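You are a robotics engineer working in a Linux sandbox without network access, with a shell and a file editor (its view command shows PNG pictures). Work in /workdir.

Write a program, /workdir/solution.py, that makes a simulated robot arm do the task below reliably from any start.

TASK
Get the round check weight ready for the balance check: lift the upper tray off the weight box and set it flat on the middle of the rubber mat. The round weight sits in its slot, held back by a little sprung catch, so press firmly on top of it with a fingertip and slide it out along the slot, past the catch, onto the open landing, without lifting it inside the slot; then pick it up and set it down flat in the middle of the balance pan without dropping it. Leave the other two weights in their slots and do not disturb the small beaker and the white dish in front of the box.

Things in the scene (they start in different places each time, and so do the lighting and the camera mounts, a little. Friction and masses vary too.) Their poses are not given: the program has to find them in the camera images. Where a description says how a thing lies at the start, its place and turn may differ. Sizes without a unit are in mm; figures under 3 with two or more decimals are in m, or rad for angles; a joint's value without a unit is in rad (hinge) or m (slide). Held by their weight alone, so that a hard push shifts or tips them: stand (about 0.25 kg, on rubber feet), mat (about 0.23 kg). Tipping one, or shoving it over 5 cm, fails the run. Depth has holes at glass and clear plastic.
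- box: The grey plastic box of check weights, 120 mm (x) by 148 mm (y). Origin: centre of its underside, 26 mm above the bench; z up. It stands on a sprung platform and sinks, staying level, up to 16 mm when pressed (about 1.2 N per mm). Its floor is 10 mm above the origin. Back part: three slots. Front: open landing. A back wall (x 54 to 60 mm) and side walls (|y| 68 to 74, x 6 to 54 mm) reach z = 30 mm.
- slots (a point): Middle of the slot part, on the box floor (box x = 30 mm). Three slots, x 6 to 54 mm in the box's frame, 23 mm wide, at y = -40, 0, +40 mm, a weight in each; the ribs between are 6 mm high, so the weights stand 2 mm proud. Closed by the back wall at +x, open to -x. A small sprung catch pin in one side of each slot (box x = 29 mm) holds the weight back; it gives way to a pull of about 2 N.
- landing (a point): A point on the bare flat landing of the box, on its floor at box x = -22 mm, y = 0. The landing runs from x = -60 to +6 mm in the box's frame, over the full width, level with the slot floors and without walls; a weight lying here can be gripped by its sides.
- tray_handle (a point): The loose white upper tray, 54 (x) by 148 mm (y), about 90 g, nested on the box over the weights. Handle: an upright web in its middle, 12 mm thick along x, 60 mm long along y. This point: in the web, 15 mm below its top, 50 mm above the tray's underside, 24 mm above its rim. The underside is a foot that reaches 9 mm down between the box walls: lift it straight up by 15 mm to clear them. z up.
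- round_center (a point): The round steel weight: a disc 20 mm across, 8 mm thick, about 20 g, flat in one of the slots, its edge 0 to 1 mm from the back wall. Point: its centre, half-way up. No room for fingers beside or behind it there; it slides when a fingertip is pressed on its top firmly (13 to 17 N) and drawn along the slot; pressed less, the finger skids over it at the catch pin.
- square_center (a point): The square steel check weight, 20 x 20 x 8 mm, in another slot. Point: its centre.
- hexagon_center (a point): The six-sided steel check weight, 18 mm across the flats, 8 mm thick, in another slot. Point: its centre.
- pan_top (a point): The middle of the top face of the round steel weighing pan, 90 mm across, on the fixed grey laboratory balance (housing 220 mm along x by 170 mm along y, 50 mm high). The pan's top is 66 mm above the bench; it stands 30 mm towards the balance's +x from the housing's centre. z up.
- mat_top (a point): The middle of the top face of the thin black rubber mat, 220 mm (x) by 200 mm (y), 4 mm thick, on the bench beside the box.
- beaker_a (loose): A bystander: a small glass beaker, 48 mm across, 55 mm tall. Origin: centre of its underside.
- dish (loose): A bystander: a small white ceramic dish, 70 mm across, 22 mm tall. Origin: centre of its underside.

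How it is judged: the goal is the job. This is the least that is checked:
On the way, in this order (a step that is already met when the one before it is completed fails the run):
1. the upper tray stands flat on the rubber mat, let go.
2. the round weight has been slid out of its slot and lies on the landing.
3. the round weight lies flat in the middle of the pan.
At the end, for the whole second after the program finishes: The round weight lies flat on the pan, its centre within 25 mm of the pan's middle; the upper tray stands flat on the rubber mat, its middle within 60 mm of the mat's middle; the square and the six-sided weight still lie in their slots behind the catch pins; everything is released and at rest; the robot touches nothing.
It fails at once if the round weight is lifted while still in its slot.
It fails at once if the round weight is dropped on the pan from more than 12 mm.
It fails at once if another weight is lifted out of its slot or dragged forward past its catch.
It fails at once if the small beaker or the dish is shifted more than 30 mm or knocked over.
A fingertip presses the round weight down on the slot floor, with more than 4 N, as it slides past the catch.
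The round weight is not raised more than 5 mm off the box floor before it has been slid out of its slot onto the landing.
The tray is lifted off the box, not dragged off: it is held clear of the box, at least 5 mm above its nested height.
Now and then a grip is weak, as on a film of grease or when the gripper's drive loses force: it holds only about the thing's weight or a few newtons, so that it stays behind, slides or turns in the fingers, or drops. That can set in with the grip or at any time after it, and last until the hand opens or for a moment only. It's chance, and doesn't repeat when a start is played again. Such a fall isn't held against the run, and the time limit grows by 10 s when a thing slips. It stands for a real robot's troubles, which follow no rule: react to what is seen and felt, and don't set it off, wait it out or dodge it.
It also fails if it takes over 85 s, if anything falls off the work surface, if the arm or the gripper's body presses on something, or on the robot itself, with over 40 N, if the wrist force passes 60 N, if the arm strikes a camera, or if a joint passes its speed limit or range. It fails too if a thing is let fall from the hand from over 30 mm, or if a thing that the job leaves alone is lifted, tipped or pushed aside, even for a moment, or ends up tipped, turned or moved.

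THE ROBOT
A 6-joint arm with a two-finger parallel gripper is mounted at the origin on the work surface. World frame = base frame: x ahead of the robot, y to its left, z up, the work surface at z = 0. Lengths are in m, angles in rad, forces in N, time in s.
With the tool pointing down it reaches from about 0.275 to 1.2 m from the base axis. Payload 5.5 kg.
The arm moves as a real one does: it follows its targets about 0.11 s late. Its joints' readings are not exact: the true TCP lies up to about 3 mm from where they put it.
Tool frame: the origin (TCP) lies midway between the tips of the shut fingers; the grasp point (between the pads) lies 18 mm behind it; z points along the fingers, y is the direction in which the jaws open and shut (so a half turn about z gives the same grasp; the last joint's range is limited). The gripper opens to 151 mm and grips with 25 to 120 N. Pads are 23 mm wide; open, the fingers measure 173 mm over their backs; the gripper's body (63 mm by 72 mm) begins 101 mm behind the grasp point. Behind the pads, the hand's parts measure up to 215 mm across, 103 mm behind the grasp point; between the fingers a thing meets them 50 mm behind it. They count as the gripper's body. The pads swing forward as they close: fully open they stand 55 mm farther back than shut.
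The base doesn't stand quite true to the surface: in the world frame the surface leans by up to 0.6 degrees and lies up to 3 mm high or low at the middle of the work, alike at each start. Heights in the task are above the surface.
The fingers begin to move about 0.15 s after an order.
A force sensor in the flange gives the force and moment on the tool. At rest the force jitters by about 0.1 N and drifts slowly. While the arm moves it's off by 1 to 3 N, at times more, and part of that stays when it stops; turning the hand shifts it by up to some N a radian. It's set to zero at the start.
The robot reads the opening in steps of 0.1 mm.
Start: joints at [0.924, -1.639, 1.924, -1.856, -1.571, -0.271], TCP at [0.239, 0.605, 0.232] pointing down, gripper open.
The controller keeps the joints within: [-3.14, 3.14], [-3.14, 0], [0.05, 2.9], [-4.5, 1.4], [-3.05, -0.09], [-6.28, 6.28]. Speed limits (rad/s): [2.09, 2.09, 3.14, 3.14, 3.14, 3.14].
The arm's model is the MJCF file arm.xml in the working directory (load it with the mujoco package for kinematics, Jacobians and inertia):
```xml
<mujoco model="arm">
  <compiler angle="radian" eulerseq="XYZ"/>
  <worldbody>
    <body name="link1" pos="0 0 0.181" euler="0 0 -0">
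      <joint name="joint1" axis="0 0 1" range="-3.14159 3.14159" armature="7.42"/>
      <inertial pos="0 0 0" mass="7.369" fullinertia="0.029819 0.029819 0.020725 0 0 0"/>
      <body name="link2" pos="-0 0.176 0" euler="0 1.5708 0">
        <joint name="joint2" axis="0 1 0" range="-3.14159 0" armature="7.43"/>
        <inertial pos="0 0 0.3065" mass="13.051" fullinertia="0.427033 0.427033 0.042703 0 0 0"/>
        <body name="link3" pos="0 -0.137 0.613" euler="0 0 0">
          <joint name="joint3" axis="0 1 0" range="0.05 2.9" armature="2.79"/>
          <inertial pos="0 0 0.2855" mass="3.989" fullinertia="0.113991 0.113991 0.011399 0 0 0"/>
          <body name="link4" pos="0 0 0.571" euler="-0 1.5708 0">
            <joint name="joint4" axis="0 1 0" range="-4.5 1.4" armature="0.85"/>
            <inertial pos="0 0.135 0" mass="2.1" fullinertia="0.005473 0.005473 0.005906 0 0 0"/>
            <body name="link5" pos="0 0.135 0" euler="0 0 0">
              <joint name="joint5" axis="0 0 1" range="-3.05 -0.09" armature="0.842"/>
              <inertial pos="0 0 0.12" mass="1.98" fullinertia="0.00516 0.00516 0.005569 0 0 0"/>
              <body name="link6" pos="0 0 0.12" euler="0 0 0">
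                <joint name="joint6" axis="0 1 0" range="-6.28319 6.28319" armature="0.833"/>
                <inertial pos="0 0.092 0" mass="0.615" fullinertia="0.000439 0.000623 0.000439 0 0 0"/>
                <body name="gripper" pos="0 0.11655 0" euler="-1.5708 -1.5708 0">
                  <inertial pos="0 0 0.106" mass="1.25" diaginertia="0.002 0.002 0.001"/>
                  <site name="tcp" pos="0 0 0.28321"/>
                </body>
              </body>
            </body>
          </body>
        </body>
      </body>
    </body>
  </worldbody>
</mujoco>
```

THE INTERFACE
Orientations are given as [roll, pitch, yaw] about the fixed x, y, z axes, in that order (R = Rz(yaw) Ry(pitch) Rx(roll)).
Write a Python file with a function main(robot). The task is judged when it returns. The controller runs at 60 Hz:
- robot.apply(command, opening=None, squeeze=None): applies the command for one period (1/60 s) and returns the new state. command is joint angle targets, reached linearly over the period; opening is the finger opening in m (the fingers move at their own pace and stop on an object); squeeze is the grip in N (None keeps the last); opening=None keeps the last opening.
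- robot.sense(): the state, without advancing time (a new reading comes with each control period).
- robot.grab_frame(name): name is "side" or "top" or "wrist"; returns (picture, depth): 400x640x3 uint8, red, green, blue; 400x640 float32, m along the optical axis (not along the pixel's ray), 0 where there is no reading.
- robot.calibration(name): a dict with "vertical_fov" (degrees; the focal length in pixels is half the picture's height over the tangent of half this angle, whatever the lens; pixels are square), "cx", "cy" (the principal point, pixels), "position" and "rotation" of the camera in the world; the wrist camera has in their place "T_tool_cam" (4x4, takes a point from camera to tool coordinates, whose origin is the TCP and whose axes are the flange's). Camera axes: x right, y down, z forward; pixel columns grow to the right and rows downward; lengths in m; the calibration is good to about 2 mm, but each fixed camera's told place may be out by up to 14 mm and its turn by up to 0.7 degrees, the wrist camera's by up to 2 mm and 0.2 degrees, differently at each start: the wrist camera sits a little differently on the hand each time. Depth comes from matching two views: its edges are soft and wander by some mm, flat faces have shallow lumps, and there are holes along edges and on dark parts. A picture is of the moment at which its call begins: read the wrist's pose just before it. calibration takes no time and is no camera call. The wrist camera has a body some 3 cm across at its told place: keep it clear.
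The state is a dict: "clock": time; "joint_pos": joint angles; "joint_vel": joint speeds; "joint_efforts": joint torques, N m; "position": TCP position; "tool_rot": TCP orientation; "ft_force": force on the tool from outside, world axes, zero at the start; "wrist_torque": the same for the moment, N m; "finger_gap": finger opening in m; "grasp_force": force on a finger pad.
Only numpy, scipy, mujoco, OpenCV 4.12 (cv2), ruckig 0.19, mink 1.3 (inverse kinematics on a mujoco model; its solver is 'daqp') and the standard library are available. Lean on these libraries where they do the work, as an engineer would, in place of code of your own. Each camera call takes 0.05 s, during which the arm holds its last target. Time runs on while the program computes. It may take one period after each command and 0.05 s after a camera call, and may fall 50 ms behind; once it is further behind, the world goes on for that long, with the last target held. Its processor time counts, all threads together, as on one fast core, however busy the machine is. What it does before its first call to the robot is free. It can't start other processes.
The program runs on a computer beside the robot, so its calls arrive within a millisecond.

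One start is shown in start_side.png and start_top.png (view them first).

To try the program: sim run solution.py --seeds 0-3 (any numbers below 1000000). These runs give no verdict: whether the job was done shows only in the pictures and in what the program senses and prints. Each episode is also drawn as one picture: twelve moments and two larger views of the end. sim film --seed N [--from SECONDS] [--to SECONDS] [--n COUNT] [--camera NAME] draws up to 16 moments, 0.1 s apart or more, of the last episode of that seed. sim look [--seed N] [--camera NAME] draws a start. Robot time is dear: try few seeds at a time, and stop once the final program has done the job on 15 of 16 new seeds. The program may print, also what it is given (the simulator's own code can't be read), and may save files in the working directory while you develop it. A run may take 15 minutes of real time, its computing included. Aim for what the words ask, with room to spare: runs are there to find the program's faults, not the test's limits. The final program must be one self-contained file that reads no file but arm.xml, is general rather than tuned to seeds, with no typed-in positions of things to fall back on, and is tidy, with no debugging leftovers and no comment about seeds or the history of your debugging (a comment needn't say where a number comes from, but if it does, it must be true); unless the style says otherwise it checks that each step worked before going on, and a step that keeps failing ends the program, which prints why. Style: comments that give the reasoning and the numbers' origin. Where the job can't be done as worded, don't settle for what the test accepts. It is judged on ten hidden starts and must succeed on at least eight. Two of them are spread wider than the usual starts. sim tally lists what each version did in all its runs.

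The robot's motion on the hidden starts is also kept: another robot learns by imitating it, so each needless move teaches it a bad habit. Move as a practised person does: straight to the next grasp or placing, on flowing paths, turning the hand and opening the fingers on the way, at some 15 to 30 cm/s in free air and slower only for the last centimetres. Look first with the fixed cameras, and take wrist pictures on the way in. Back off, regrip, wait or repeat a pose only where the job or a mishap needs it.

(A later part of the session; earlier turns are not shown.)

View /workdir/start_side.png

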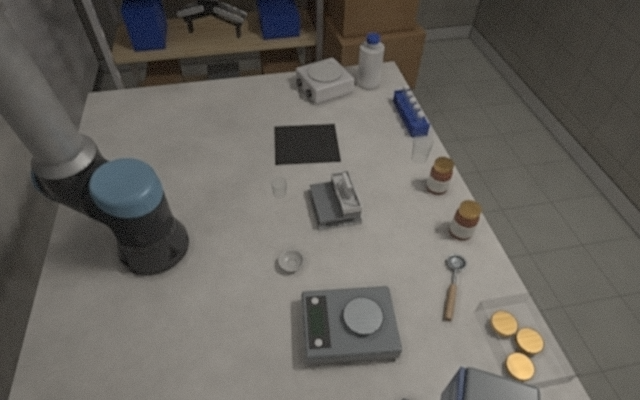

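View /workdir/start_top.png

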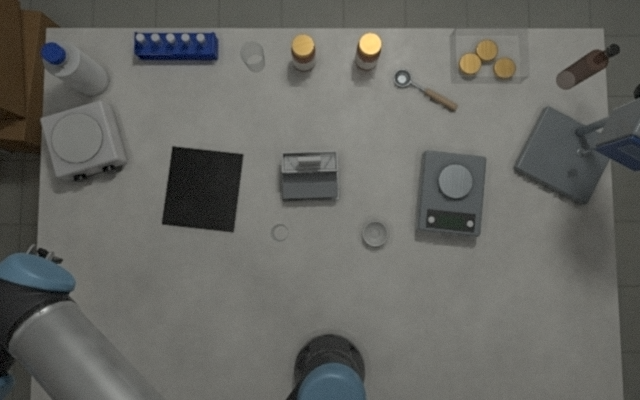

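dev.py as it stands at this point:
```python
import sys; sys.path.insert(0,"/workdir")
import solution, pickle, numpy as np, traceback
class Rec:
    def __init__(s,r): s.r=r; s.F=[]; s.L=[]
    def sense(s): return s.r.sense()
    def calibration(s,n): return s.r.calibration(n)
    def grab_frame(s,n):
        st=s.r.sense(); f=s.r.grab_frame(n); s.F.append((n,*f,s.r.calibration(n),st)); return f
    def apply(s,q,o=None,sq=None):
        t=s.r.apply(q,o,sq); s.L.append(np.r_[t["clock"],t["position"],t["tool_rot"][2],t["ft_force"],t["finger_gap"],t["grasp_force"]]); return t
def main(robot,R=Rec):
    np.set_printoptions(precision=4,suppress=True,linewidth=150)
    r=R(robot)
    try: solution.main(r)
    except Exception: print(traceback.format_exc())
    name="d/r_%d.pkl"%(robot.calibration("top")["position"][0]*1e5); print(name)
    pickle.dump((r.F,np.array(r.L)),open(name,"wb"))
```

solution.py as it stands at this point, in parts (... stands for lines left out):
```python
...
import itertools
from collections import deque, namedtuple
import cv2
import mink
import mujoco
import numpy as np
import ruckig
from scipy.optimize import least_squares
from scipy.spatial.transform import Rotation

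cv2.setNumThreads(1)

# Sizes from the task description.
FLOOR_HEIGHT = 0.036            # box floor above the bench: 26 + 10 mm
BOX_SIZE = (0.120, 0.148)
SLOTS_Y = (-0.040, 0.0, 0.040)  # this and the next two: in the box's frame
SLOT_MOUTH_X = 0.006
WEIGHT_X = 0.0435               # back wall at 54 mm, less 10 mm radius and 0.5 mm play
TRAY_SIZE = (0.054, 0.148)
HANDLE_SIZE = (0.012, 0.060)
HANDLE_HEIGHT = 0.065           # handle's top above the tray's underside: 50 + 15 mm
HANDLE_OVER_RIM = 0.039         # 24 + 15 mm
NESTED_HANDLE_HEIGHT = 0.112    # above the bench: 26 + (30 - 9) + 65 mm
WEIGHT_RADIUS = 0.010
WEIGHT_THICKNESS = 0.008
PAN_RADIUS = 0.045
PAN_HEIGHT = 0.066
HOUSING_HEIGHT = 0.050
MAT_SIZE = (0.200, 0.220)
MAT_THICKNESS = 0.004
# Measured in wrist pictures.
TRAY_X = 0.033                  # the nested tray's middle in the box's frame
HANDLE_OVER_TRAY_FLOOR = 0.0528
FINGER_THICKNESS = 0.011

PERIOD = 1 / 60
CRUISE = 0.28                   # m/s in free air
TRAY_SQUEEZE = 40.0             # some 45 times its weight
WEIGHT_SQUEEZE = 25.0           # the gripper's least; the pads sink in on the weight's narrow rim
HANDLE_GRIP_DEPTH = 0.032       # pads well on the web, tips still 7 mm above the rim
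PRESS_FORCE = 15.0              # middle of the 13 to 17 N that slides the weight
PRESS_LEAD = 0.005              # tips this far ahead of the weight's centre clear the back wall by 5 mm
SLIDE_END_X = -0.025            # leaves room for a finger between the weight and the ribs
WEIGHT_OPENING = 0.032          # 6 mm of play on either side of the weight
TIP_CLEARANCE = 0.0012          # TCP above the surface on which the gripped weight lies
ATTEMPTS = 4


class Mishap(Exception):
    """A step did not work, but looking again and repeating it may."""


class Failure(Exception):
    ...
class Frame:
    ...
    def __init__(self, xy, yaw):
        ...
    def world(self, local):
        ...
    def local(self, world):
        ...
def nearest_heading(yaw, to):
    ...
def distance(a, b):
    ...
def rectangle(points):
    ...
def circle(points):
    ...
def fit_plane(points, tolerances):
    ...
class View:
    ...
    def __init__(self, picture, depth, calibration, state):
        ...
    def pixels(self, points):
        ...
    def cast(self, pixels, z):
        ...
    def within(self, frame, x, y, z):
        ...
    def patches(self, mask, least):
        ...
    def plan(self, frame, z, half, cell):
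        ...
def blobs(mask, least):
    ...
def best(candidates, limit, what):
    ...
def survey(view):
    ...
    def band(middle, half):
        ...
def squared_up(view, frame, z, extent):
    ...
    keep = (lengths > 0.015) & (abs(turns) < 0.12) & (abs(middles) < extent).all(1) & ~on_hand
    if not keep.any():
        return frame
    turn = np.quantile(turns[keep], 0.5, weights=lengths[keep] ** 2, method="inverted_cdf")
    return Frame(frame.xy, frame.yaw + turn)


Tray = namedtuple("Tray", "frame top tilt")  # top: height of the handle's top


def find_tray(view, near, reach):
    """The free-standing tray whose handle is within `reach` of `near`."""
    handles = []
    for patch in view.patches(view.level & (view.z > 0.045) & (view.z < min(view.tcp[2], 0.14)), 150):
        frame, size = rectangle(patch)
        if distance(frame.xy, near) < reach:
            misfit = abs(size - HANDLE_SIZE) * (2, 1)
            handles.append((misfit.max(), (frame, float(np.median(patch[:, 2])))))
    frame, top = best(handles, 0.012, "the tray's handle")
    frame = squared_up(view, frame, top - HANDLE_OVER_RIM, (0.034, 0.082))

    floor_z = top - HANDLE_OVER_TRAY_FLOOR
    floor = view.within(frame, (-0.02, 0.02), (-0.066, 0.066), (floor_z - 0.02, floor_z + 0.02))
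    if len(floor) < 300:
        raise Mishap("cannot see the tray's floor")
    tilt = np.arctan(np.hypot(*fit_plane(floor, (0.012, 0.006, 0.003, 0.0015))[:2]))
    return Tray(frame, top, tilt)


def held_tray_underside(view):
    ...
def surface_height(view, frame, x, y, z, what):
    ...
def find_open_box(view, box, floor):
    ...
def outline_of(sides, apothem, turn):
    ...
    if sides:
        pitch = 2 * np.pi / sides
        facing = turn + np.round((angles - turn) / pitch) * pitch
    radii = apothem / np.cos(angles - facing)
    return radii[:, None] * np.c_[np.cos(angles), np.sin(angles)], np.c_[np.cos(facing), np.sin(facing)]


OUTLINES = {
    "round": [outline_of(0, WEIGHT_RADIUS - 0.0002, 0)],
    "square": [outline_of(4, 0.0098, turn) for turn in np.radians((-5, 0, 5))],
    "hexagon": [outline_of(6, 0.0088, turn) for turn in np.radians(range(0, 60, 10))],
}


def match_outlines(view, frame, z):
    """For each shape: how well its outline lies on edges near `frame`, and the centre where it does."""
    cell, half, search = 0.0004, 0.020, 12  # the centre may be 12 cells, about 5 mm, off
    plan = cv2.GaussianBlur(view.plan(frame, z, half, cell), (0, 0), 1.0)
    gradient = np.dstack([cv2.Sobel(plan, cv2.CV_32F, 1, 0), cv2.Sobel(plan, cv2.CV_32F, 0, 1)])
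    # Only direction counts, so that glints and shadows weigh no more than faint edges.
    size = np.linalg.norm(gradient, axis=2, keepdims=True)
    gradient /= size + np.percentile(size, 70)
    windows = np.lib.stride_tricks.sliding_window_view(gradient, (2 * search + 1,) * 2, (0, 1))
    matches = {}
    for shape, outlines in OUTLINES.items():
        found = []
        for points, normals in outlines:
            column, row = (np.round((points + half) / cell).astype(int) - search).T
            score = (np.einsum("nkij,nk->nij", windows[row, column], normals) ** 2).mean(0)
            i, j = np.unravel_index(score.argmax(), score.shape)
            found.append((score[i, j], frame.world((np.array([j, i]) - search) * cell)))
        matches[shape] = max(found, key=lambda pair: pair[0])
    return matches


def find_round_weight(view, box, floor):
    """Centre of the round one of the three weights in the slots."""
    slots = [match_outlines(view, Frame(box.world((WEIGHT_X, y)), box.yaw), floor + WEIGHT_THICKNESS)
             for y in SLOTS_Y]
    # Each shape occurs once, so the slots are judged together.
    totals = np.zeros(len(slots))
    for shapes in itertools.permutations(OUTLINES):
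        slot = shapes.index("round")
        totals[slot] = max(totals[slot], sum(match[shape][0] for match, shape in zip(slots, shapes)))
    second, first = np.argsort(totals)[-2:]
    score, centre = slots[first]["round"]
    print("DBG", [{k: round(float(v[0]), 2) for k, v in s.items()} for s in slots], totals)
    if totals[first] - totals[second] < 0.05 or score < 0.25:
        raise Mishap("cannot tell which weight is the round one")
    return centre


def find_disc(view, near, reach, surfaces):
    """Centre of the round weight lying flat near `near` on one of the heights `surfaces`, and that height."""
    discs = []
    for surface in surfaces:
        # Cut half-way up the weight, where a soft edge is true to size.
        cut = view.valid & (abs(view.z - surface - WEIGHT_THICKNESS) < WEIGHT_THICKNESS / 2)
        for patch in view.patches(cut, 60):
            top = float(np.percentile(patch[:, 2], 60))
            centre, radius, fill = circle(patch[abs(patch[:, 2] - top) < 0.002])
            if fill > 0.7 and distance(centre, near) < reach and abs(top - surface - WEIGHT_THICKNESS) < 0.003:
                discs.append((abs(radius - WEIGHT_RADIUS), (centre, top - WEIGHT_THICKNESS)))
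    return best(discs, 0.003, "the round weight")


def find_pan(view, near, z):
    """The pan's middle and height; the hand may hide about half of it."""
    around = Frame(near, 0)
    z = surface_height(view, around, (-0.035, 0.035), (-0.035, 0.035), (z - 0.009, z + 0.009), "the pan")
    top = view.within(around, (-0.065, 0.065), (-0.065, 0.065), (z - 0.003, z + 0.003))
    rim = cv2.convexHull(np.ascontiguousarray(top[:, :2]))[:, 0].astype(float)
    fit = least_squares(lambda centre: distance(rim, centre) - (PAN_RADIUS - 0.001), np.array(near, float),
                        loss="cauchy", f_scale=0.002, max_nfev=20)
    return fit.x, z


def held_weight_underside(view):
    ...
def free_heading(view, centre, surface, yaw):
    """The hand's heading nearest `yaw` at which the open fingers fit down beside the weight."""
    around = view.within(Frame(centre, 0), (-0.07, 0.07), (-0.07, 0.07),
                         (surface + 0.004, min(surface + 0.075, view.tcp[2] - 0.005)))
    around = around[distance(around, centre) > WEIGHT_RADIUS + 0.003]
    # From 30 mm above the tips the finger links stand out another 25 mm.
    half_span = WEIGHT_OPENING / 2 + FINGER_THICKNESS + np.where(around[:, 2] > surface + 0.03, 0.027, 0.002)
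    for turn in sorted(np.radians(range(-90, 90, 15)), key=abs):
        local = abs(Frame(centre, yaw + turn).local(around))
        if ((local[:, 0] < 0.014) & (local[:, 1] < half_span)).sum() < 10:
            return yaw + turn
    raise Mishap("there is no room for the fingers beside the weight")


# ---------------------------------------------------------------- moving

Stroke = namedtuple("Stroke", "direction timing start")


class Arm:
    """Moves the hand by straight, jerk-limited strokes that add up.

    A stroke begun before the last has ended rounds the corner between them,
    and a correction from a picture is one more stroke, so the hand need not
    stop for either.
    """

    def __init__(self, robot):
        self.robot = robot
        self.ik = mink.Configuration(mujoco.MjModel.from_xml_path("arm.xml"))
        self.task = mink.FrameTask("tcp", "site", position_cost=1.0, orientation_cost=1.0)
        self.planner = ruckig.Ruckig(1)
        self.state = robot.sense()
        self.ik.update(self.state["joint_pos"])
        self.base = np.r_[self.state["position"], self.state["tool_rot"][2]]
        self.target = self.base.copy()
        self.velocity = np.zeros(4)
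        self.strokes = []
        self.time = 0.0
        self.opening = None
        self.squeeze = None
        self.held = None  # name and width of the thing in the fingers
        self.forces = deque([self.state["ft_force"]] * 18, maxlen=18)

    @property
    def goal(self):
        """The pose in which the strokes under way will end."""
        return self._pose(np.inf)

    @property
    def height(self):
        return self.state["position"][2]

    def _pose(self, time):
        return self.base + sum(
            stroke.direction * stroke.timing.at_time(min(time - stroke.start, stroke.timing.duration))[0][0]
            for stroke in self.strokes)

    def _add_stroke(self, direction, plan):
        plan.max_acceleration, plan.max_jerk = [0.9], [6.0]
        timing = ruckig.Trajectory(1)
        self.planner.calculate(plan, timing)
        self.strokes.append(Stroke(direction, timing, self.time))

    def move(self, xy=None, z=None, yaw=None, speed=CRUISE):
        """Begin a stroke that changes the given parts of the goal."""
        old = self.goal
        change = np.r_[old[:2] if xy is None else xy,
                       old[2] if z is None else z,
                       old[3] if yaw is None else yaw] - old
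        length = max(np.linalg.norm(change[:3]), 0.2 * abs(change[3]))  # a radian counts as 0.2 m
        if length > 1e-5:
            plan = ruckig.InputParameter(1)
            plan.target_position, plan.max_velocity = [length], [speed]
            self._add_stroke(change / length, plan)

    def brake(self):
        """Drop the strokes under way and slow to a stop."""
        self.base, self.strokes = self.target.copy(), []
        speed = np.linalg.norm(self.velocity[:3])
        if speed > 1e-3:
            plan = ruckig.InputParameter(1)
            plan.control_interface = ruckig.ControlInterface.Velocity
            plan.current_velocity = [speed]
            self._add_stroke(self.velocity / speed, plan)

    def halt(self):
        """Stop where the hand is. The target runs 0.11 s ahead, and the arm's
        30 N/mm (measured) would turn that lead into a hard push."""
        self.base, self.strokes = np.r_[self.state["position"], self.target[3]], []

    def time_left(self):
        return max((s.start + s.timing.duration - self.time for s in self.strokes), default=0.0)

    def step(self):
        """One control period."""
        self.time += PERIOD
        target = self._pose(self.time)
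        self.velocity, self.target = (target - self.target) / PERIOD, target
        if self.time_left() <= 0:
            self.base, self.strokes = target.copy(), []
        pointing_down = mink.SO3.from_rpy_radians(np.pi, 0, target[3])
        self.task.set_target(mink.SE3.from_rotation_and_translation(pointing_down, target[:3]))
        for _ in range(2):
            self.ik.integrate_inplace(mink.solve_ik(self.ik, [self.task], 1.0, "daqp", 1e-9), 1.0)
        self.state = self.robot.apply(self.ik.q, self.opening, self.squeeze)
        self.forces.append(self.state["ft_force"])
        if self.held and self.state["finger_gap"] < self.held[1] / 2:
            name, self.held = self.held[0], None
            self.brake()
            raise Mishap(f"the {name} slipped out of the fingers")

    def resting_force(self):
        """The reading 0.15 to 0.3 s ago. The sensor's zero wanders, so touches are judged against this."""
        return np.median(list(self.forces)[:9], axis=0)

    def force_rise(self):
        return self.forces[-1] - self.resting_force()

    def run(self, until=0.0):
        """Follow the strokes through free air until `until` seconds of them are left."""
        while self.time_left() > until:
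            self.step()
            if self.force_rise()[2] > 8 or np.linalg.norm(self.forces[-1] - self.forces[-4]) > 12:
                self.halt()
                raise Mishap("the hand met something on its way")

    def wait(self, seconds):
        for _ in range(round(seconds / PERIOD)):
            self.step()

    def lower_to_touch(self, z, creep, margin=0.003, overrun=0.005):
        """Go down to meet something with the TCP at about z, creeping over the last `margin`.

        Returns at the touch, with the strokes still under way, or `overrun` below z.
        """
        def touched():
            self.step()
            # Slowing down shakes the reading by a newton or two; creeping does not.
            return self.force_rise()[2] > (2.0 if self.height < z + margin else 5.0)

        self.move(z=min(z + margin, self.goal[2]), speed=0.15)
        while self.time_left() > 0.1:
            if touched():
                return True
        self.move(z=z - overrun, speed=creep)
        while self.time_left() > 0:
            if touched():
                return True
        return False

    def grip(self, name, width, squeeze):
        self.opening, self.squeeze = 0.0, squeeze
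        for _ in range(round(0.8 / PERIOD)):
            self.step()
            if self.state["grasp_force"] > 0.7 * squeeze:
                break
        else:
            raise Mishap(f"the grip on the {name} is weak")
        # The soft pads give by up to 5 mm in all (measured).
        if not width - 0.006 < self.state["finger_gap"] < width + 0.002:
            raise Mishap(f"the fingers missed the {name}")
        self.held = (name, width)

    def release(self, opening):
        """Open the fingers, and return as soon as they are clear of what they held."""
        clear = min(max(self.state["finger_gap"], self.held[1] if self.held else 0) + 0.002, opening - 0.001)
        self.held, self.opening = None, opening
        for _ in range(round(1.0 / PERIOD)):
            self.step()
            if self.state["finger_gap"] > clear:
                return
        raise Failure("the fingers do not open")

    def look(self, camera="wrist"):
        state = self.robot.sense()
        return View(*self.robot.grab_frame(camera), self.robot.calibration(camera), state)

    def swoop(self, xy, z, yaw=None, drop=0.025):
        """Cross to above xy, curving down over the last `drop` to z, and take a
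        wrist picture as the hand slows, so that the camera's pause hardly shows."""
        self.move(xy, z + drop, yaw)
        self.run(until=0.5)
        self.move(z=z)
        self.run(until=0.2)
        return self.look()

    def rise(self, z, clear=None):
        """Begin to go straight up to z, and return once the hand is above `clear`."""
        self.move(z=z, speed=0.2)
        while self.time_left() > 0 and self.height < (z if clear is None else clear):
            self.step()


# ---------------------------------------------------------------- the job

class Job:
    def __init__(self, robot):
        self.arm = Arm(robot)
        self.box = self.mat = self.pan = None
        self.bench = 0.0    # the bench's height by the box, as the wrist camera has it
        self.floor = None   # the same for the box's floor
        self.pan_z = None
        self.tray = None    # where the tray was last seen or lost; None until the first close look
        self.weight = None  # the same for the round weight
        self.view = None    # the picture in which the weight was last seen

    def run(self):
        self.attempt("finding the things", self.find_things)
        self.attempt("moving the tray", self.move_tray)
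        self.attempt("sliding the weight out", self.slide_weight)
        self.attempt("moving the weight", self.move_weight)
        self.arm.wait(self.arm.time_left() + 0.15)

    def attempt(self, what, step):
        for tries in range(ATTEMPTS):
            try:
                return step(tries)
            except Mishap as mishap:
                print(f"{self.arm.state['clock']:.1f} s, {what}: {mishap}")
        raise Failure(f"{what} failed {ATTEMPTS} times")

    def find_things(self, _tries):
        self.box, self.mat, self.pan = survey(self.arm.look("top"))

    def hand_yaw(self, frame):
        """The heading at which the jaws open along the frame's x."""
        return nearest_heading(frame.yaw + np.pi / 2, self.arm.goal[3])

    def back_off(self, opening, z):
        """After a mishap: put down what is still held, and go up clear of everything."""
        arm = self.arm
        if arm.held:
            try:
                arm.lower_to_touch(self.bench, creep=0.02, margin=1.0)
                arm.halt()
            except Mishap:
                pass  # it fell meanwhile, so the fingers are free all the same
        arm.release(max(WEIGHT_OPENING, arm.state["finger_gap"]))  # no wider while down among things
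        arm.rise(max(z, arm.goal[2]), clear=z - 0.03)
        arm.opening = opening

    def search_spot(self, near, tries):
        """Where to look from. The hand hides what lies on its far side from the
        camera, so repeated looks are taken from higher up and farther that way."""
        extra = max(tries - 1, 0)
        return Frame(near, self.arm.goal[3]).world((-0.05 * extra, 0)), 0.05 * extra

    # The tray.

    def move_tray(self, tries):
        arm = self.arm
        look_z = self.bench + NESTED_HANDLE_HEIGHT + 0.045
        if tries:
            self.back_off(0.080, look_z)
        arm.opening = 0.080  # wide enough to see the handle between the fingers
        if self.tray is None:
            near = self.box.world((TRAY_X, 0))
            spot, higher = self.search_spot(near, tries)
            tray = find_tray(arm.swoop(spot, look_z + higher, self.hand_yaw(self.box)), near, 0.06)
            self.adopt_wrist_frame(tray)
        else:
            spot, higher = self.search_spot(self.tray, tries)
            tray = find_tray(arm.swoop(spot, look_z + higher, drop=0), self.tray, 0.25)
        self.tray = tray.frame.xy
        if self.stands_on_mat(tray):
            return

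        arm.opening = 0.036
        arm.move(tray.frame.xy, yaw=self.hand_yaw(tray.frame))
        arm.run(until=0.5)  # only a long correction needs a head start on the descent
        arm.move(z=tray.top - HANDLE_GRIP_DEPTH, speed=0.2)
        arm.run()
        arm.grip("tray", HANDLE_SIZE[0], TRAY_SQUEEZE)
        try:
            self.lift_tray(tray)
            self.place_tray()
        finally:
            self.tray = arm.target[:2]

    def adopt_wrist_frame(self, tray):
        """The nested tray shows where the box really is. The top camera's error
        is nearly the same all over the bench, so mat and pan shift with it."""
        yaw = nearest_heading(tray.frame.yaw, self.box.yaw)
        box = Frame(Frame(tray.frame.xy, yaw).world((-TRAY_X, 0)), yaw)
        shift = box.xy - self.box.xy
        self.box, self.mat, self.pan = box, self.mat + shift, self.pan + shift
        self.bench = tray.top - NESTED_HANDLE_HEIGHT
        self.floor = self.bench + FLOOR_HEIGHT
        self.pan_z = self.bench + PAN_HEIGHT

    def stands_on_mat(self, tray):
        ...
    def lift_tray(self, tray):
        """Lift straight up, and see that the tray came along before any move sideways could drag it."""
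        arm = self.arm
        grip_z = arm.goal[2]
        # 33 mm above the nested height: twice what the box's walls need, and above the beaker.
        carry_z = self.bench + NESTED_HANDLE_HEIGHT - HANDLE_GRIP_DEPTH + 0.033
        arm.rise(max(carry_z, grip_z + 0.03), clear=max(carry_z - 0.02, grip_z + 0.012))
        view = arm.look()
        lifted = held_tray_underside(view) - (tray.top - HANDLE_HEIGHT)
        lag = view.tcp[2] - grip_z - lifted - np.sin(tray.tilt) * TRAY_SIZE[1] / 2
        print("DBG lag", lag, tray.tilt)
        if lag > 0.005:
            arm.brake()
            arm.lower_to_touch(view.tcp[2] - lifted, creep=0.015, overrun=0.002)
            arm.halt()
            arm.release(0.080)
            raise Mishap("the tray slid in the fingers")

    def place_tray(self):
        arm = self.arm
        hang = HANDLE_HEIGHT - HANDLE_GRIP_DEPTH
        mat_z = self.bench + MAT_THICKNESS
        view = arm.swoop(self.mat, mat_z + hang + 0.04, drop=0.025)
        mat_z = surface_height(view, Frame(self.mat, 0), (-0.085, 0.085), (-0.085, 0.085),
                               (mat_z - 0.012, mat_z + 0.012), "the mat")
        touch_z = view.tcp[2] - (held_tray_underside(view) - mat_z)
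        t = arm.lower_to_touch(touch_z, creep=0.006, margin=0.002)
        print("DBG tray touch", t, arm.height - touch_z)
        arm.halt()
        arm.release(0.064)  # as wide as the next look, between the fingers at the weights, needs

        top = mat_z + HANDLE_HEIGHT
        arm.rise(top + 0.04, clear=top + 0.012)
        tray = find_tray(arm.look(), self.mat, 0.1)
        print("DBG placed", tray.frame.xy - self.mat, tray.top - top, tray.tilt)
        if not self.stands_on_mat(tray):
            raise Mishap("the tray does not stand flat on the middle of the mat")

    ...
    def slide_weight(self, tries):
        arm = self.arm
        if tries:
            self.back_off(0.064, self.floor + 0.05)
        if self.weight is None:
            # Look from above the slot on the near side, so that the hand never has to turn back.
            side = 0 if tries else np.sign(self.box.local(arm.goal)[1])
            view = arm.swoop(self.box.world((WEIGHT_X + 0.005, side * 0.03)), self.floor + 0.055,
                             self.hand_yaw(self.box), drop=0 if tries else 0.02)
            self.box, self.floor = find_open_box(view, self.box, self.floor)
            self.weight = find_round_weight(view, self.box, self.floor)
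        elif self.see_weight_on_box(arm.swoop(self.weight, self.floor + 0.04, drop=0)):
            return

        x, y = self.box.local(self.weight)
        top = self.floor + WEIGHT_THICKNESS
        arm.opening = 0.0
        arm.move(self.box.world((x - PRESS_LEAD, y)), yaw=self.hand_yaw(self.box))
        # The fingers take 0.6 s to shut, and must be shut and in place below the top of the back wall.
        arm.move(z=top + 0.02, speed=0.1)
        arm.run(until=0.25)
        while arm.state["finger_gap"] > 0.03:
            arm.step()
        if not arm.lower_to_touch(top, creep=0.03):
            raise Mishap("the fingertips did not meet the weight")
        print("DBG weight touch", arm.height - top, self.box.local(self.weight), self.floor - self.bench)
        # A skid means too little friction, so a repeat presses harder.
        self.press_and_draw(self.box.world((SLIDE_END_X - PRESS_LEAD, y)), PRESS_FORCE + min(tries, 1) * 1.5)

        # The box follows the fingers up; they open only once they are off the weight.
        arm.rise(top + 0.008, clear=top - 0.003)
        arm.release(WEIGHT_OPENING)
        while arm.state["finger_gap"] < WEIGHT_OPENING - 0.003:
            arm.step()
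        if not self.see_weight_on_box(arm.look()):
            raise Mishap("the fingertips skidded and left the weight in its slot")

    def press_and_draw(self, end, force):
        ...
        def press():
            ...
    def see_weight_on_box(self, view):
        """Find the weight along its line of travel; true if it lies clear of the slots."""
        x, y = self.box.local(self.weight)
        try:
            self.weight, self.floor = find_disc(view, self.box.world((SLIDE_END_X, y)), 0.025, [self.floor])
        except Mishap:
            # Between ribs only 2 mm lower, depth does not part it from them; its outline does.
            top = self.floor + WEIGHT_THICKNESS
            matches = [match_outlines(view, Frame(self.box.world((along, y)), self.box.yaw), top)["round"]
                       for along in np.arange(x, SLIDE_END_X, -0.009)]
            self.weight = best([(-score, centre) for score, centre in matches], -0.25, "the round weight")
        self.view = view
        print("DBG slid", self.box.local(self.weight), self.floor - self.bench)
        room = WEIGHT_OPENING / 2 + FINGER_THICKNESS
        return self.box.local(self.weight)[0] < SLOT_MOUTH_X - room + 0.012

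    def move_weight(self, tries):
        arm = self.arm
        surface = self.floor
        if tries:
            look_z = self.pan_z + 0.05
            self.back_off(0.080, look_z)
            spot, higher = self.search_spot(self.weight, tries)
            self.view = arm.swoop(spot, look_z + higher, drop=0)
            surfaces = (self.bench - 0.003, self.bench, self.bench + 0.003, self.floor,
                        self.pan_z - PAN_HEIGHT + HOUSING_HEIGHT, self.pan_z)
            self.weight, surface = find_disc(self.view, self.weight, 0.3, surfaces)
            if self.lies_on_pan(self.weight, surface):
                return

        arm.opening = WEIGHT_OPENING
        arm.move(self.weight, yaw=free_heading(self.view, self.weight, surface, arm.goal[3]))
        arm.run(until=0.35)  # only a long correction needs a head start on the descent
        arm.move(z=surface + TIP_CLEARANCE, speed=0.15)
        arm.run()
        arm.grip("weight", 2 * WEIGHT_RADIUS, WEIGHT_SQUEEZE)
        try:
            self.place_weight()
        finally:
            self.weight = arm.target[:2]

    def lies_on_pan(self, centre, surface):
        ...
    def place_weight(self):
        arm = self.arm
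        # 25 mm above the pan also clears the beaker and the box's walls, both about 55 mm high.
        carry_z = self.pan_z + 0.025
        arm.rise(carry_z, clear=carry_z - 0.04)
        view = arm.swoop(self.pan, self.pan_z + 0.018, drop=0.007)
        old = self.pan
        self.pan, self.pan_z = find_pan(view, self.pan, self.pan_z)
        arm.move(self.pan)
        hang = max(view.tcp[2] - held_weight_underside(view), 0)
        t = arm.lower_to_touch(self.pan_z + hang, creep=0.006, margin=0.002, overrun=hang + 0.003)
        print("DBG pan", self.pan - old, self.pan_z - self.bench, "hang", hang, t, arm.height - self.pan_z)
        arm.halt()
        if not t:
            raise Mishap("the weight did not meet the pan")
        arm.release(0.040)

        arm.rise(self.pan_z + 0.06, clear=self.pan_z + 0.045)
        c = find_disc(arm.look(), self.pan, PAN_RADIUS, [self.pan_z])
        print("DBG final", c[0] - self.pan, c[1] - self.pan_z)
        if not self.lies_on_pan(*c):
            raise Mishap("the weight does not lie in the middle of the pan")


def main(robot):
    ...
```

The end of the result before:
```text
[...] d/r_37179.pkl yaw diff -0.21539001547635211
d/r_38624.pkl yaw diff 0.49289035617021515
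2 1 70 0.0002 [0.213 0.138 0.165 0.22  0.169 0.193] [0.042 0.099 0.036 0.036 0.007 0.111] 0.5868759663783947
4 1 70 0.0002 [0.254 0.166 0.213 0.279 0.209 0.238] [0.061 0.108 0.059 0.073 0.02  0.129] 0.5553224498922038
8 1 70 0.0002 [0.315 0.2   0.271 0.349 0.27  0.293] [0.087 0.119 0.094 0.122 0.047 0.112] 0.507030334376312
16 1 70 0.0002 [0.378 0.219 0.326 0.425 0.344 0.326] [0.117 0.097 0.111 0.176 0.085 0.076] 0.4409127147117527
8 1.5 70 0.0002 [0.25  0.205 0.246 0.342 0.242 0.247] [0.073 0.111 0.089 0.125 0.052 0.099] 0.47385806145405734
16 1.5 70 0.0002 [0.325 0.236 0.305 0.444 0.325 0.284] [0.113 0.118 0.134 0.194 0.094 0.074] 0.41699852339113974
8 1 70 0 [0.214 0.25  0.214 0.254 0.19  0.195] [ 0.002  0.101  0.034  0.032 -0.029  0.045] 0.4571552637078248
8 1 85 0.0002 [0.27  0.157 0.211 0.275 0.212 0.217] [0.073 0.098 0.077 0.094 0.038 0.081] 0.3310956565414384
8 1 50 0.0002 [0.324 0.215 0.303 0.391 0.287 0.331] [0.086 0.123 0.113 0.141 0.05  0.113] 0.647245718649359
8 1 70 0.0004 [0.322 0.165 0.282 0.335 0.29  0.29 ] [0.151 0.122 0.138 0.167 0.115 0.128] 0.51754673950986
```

```bash
cd /workdir; python - <<'E'
s=open("solution.py").read()
def R(a,b):
    global s
    assert s.count(a)==1,(s.count(a),a)
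    s=s.replace(a,b)
def B(a,b,new):
    global s
    i=s.index(a); j=s.index(b,i); s=s[:i]+new+s[j:]
B("TRAY_SQUEEZE =","HANDLE_GRIP_DEPTH =","SQUEEZE = 25.0                  # the gripper's least, yet some 28 times the tray's weight\nCREEP = 0.006                   # m/s on to rigid things; a touch then peaks at about 10 N (measured)\n")
R("        self.squeeze = None\n","")
R("self.opening, self.squeeze)","self.opening, SQUEEZE)")
R(", TRAY_SQUEEZE)",")"); R(", WEIGHT_SQUEEZE)",")")
R("ATTEMPTS = 4","ATTEMPTS = 5")
R("BOX_SIZE = (0.120, 0.148)","BOX_SIZE = (0.120, 0.148)")
B("OUTLINES = {","def match_outlines",'''# The top faces show 0.3 mm inside the weights' nominal outlines (measured).
OUTLINES = {
    "round": [outline_of(0, 0.0097, 0)],
    "square": [outline_of(4, 0.0097, turn) for turn in np.radians((-4, 0, 4))],
    "hexagon": [outline_of(6, 0.0087, turn) for turn in np.radians(range(0, 60, 6))],
}
LEAST_MATCH = 0.25  # about half of what a weight scores against its own outline


''')
B("    # Only direction counts","    windows =",'''    # An edge's strength saturates, so that glints and shadows weigh little more than faint edges.
    size = np.linalg.norm(gradient, axis=2, keepdims=True) + 1e-6
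    gradient *= (size / (size + np.percentile(size, 60))) ** 0.25 / size
''')
R('''            score = (np.einsum("nkij,nk->nij", windows[row, column], normals) ** 2).mean(0)
''','''            # A circle's normals differ from a hexagon's by 30 degrees at most; the 8th power makes that tell.
            along = np.einsum("nkij,nk->nij", windows[row, column], normals.astype(np.float32))
            score = np.square(np.square(np.square(along))).mean(0)
''')
R("< 0.05 or score < 0.25","< 0.08 or score < LEAST_MATCH")
R("matches], -0.25,","matches], -LEAST_MATCH,")
B("def find_disc","def find_pan",'''def find_disc(view, near, reach, surfaces, box):
    """Centre of the round weight lying free near `near` on one of the heights `surfaces`, and that height."""
    discs = []
    for surface in surfaces:
        # Cut half-way up the weight, where a soft edge is true to size.
        cut = view.valid & (abs(view.z - surface - WEIGHT_THICKNESS) < WEIGHT_THICKNESS / 2)
        for patch in view.patches(cut, 60):
            if len(patch) > 3000:  # three times the weight at its nearest
                continue
            top = float(np.percentile(patch[:, 2], 60, method="nearest"))
            centre, radius, fill = circle(patch[abs(patch[:, 2] - top) < 0.002])
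            x, y = box.local(centre)
            in_slot = SLOT_MOUTH_X < x < BOX_SIZE[0] / 2 and abs(y) < BOX_SIZE[1] / 2
            if (fill > 0.7 and not in_slot and distance(centre, near) < reach
                    and abs(top - surface - WEIGHT_THICKNESS) < 0.003):
                discs.append((abs(radius - WEIGHT_RADIUS), (centre, top - WEIGHT_THICKNESS)))
    return best(discs, 0.003, "the round weight")


''')
R('''deque([self.state["ft_force"]] * 18, maxlen=18)''','''deque([self.state["ft_force"]] * 70, maxlen=70)''')
R('''        """The reading 0.15 to 0.3 s ago. The sensor's zero wanders, so touches are judged against this."""
        return np.median(list(self.forces)[:9], axis=0)''','''        """The sensor's wandering zero: its median over the second that ended 1/6 s ago,
        long enough to outvote the newton or two that braking adds."""
        return np.median(list(self.forces)[:60], axis=0)''')
B("    def lower_to_touch","    def look(",'''    def lower_to_touch(self, z, creep=CREEP, margin=0.002, overrun=0.004):
        """Go down to meet something with the TCP at about z, creeping over the last `margin`.

        Returns at the touch, with the strokes still under way, or `overrun` below z.
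        """
        def touched():
            self.step()
            # The reading is off by up to 3 N while the arm moves, and by more while it brakes.
            return self.force_rise()[2] > (3.0 if self.height < z + 0.75 * margin else 5.0)

        self.move(z=min(z + margin, self.goal[2]), speed=0.15)
        while self.time_left() > 0.1:
            if touched():
                return True
        self.move(z=z - overrun, speed=creep)
        while self.time_left() > 0:
            if touched():
                return True
        return False

    def await_gap(self, low, high):
        """Carry on until the fingers' opening is between low and high."""
        for _ in range(round(1.5 / PERIOD)):
            if low <= self.state["finger_gap"] <= high:
                return
            self.step()
        raise Mishap("the fingers do not follow")

    def grips_firmly(self):
        return self.state["grasp_force"] > 0.7 * SQUEEZE

    def grip(self, name, width):
        self.opening = 0.0
        for _ in range(round(0.5 / PERIOD)):  # 0.15 s of delay, under 0.2 s of travel, and some to spare
            self.step()
            if self.grips_firmly():
                break
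        # The soft pads give by up to 3 mm in all (measured).
        if not width - 0.005 < self.state["finger_gap"] < width + 0.002:
            raise Mishap(f"the fingers missed the {name}")
        if not self.grips_firmly():
            raise Mishap(f"the grip on the {name} is weak")
        self.held = (name, width)

    def release(self, opening):
        """Open the fingers, and return as soon as they are clear of what they held."""
        width = max(self.state["finger_gap"], self.held[1] if self.held else 0)
        self.held, self.opening = None, opening
        self.await_gap(min(width + 0.002, opening - 0.001), np.inf)

''')
R('''        self.view = None    # the picture in which the weight was last seen
''','''        self.view = None    # the picture in which the weight was last seen
        self.felt_offset = 0.0  # how much higher the fingertips feel a surface than the camera sees it
''')
B("    def back_off","    # The tray.",'''    def back_off(self, opening, z):
        """After a mishap: put down what is still held, and go up clear of everything."""
        arm = self.arm
        if arm.held:
            arm.lower_to_touch(self.bench, creep=2 * CREEP, margin=1.0)
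            arm.halt()
        arm.release(max(WEIGHT_OPENING, arm.state["finger_gap"]))  # no wider while down among things
        arm.rise(max(z, arm.goal[2]), clear=z - 0.03)
        arm.opening = opening
        arm.await_gap(opening - 0.01, np.inf)

    def search(self, near, z, find):
        """Look for a lost thing from the height z. `find` takes a view and returns
        (place, findings); the result is the findings and the view."""
        # The hand hides what lies on its far side from the camera, so further
        # looks are taken from higher up, and from farther that way and to the sides.
        for back, side, higher in ((0, 0, 0), (0.10, 0, 0.08), (0.15, 0.10, 0.10), (0.15, -0.10, 0.10)):
            spot = Frame(near, self.arm.goal[3]).world((-back, side))
            try:
                view = self.arm.swoop(spot, z + higher, drop=0)
                place, findings = find(view)
                if higher or distance(place, spot) > 0.04:  # too far off to grasp by, and it may still be moving
                    view = self.arm.swoop(place, z, drop=0)
                    place, findings = find(view)
                return findings, view
            except Mishap as mishap:
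                reason = mishap
        raise reason

''')
B("    def move_tray","        self.tray = tray.frame.xy",'''    def move_tray(self, tries):
        arm = self.arm
        look_z = self.bench + NESTED_HANDLE_HEIGHT + 0.045
        look_opening = 0.080  # wide enough to see the handle between the fingers
        if tries:
            self.back_off(look_opening, look_z)
            near = self.box.world((TRAY_X, 0)) if self.tray is None else self.tray
            tray, _ = self.search(near, look_z, lambda view: find_tray(view, near, 0.25))
        else:
            arm.opening = look_opening
            near = self.box.world((TRAY_X, 0))
            tray = find_tray(arm.swoop(near, look_z, self.hand_yaw(self.box)), near, 0.06)
        if self.tray is None:
            self.adopt_wrist_frame(tray)
''')
# search() takes finders whose result has an .xy
R('''`find` takes a view and returns
        (place, findings); the result is the findings and the view."""''','''Returns what `find` makes of
        the last picture, and that picture."""''')
R('''                place, findings = find(view)
                if higher or distance(place, spot) > 0.04:  # too far off to grasp by, and it may still be moving
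                    view = self.arm.swoop(place, z, drop=0)
                    place, findings = find(view)
                return findings, view''','''                thing = find(view)
                if higher or distance(thing.xy, spot) > 0.04:  # too far off to grasp by, and it may still be moving
                    view = self.arm.swoop(thing.xy, z, drop=0)
                    thing = find(view)
                return thing, view''')
R('Tray = namedtuple("Tray", "frame top tilt")  # top: height of the handle\'s top','Tray = namedtuple("Tray", "xy yaw top tilt")  # top: height of the handle\'s top\nDisc = namedtuple("Disc", "xy surface")       # surface: height of what it lies on')
R("return Tray(frame, top, tilt)","return Tray(frame.xy, frame.yaw, top, tilt)")
s=s.replace("tray.frame.xy","tray.xy").replace("tray.frame.yaw","tray.yaw").replace("self.hand_yaw(tray.frame)","self.hand_yaw(tray)")
R("(centre, top - WEIGHT_THICKNESS)))","Disc(centre, top - WEIGHT_THICKNESS)))")
R('''"""Centre of the round weight lying free near `near` on one of the heights `surfaces`, and that height."""''','''"""The round weight, lying free within `reach` of `near` on one of the heights `surfaces`."""''')
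R('''    def hand_yaw(self, frame):
        """The heading at which the jaws open along the frame's x."""
        return nearest_heading(frame.yaw +''','''    def hand_yaw(self, thing):
        """The heading at which the jaws open along the thing's x."""
        return nearest_heading(thing.yaw +''')
R('''        if lag > 0.005:
            arm.brake()
            arm.lower_to_touch(view.tcp[2] - lifted, creep=0.015, overrun=0.002)
            arm.halt()
            arm.release(0.080)
            raise Mishap("the tray slid in the fingers")''','''        if lag > 0.004 or not arm.grips_firmly():
            arm.brake()
            if lifted > 0.002:
                arm.lower_to_touch(view.tcp[2] - lifted, overrun=0.002)
                arm.halt()
            arm.release(0.036)
            raise Mishap("the tray is slipping in the fingers")''')
R("arm.lower_to_touch(touch_z, creep=0.006, margin=0.002)","arm.lower_to_touch(touch_z)")
R('''        while arm.state["finger_gap"] > 0.03:
            arm.step()
        if not arm.lower_to_touch(top, creep=0.03):
            raise Mishap("the fingertips did not meet the weight")
''','''        arm.await_gap(0, 0.03)
        if not arm.lower_to_touch(top, creep=0.03, margin=0.003, overrun=0.01):  # the sprung box is soft
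            raise Mishap("the fingertips did not meet the weight")
        # The box has sunk about 1 mm by the time the touch is felt.
        self.felt_offset = np.clip(arm.height + 0.001 - top, -0.002, 0.002)
''')
R('''        arm.release(WEIGHT_OPENING)
        while arm.state["finger_gap"] < WEIGHT_OPENING - 0.003:
            arm.step()
''','''        arm.opening = WEIGHT_OPENING
        arm.await_gap(WEIGHT_OPENING - 0.003, np.inf)
''')
R("0.025, [self.floor])","0.025,\n                                                [self.floor], self.box)")
R('''        room = WEIGHT_OPENING / 2 + FINGER_THICKNESS
        return self.box.local(self.weight)[0] < SLOT_MOUTH_X - room + 0.012''','''        return self.box.local(self.weight)[0] < SLOT_MOUTH_X - WEIGHT_RADIUS - 0.005''')
B("            spot, higher = self.search_spot(self.weight","            if self.lies_on_pan(self.weight",'''            # The bench leans, so it is looked for at three heights.
            surfaces = (self.bench - 0.003, self.bench, self.bench + 0.003, self.floor,
                        self.pan_z - PAN_HEIGHT + HOUSING_HEIGHT, self.pan_z)
            (self.weight, surface), self.view = self.search(
                self.weight, look_z, lambda view: find_disc(view, self.weight, 0.4, surfaces, self.box))
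''')
R("surface + TIP_CLEARANCE, speed","surface + self.felt_offset + TIP_CLEARANCE, speed")
R("creep=0.006, margin=0.002, overrun=hang + 0.003","overrun=hang + 0.004")
R("[self.pan_z])\n        print","[self.pan_z], self.box)\n        print")
open("solution.py","w").write(s)
E
cat > fault.py <<'E'
# fault injection: open the fingers for a moment at a given time after the n-th grip
import sys; sys.path.insert(0,"/workdir")
import dev, numpy as np
PLAN=eval(open("/workdir/plan.txt").read())
class Bad(dev.Rec):
    def __init__(s,r):
        super().__init__(r); s.t0={}; k=int(r.calibration("top")["position"][0]*1e5); s.plan=PLAN[k]; print("plan",s.plan)
    def apply(s,q,o=None,sq=None):
        st=s.r.sense()
        if st["grasp_force"]>17 and st["finger_gap"]>.005: s.t0.setdefault("tray" if st["finger_gap"]<.013 else "disc",st["clock"])
        for w,t,d in s.plan:
            if w in s.t0 and t<st["clock"]-s.t0[w]<t+d and o==0: o=.0135 if w=="tray" else .022
        return super().apply(q,o,sq)
def main(robot): dev.main(robot,Bad)
E
echo '{36399:[("tray",0,.7),("disc",1.0,.15)],35349:[("tray",.7,.25),("disc",1.6,.15)],35831:[("tray",1.0,.25),("disc",.6,.15)],38624:[("tray",1.4,.25),("disc",1.4,.15)]}' > plan.txt
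sim run fault.py --seeds 0-3
```

```text
seed 0: ran (25.95 s)
  peaks (forces smoothed over 0.04 s; joint_speed as a share of its limit): {'wrist_N': 16.13, 'joint_speed': 0.26}
  printed:
    plan [('tray', 0, 0.7), ('disc', 1.0, 0.15)]
    DBG lag 0.013775246861711296 0.006451473719034223
    5.0 s, moving the tray: the tray is slipping in the fingers
    DBG lag -0.0004949084149354806 0.006566051214832708
    DBG tray touch True -0.00014917590043374285
    DBG placed [0.0004 0.0003] -0.00039150338619947656 0.00644318226389519
    DBG [{'round': 0.45, 'square': 0.5, 'hexagon': 0.69}, {'round': 0.44, 'square': 0.74, 'hexagon': 0.38}, {'round': 0.76, 'square': 0.56, 'hexagon': 0.59}] [1.7836 1.6941 2.1921]
    DBG weight touch -0.0022165962746277454 [0.0427 0.0404] 0.03644993183016777
    DBG slid [-0.0232  0.0403] 0.0365009398162365
    18.1 s, moving the weight: the weight slipped out of the fingers
    DBG held 209 0.024424393870072864 0.0011938963936286018
    DBG pan [ 0.0033 -0.0017] 0.06301646333932877 hang 0.00025034754507215207 True -0.0001524140325768475
    DBG final [-0.0003  0.0006] -0.0002570362687110972
    Done: the tray is on the mat and the round weight is on the pan.
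    d/r_36399.pkl
seed 1: ran (25.92 s)
  peaks (forces smoothed over 0.04 s; joint_speed as a share of its limit): {'wrist_N': 44.93, 'joint_speed': 0.25}
  printed:
    plan [('tray', 0.7, 0.25), ('disc', 1.6, 0.15)]
    DBG lag -0.00023150552366516924 0.0059297635304190535
    DBG tray touch True -0.0010160954140226164
    DBG placed [0.005  0.0279] -0.000379323083907368 0.0020681477678656606
    7.2 s, moving the tray: the tray does not stand flat on the middle of the mat
    DBG lag -0.0008622796523207266 0.004183901611077681
    DBG tray touch True -0.00037414068066278505
    DBG placed [-0.0023  0.0005] -0.0005011489242315315 0.00422177685354256
    DBG [{'round': 0.4, 'square': 0.75, 'hexagon': 0.35}, {'round': 0.68, 'square': 0.49, 'hexagon': 0.57}, {'round': 0.49, 'square': 0.52, 'hexagon': 0.73}] [1.6139 2.1567 1.8096]
    DBG weight touch -0.0007565127795774104 [ 0.0443 -0.0004] 0.03546729710698128
    DBG slid [-0.0231 -0.0001] 0.03566232854127884
    DBG held 201 0.017761733414477822 -0.0005087102217527922
    20.2 s, moving the weight: the weight slipped out of the fingers
    DBG held 193 0.005726700126935192 -0.0006492073784766794
    DBG pan [-0.0003  0.0001] 0.06757007938623429 hang 0.0019064743797460454 True 0.0016135656508122487
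    DBG final [-0.0013 -0.0012] -0.00019442158937454934
    Done: the tray is on the mat and the round weight is on the pan.
    d/r_35349.pkl
seed 2: ran (33.58 s)
  peaks (forces smoothed over 0.04 s; joint_speed as a share of its limit): {'wrist_N': 15.92, 'joint_speed': 0.26}
  printed:
    plan [('tray', 1.0, 0.25), ('disc', 0.6, 0.15)]
    DBG lag -0.00039490307967492984 0.005766751353315518
    5.7 s, moving the tray: the tray slipped out of the fingers
    DBG lag 0.00670831683627519 0.34315529229047814
    11.1 s, moving the tray: the tray is slipping in the fingers
    DBG lag 0.005283328456936541 0.337023512019459
    15.3 s, moving the tray: the tray is slipping in the fingers
    DBG lag 0.0002563451049117111 0.03637687919036959
    DBG tray touch True -0.0011079465895938029
    DBG placed [-0.0003 -0.0028] -0.00044732080772519334 0.0037155631942762625
    DBG [{'round': 0.37, 'square': 0.61, 'hexagon': 0.35}, {'round': 0.52, 'square': 0.43, 'hexagon': 0.55}, {'round': 0.58, 'square': 0.43, 'hexagon': 0.43}] [1.3596 1.5665 1.7498]
    DBG weight touch -0.0002511132513035516 [0.0427 0.0412] 0.03570248213410378
    DBG slid [-0.0251  0.0404] 0.03570248213410378
    26.9 s, moving the weight: the weight slipped out of the fingers
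    DBG held 192 0.01926755032001372 -0.001162232174508282
    DBG pan [0.0002 0.0013] 0.06832382482290268 hang 0.00255490767770844 True 0.002282792206449863
    DBG final [0.0002 0.0002] -0.00011979657411576028
    Done: the tray is on the mat and the round weight is on the pan.
    d/r_35831.pkl
seed 3: ran (22.42 s)
  peaks (forces smoothed over 0.04 s; joint_speed as a share of its limit): {'wrist_N': 2.87, 'joint_speed': 0.27}
  printed:
    plan [('tray', 1.4, 0.25), ('disc', 1.4, 0.15)]
    DBG lag -0.0002266673590227757 0.0032470384242805255
    5.9 s, moving the tray: the tray slipped out of the fingers
    9.8 s, moving the tray: cannot see the tray's handle
    13.4 s, moving the tray: cannot see the tray's handle
    17.0 s, moving the tray: cannot see the tray's handle
    20.6 s, moving the tray: cannot see the tray's handle
    Stopped: moving the tray failed 5 times.
    d/r_38624.pkl
seed 0 drawn, picture: /workdir/pics/film_21_0.png
seed 1 drawn, picture: /workdir/pics/film_21_1.png
seed 2 drawn, picture: /workdir/pics/film_21_2.png
seed 3 drawn, picture: /workdir/pics/film_21_3.png
4 run
```

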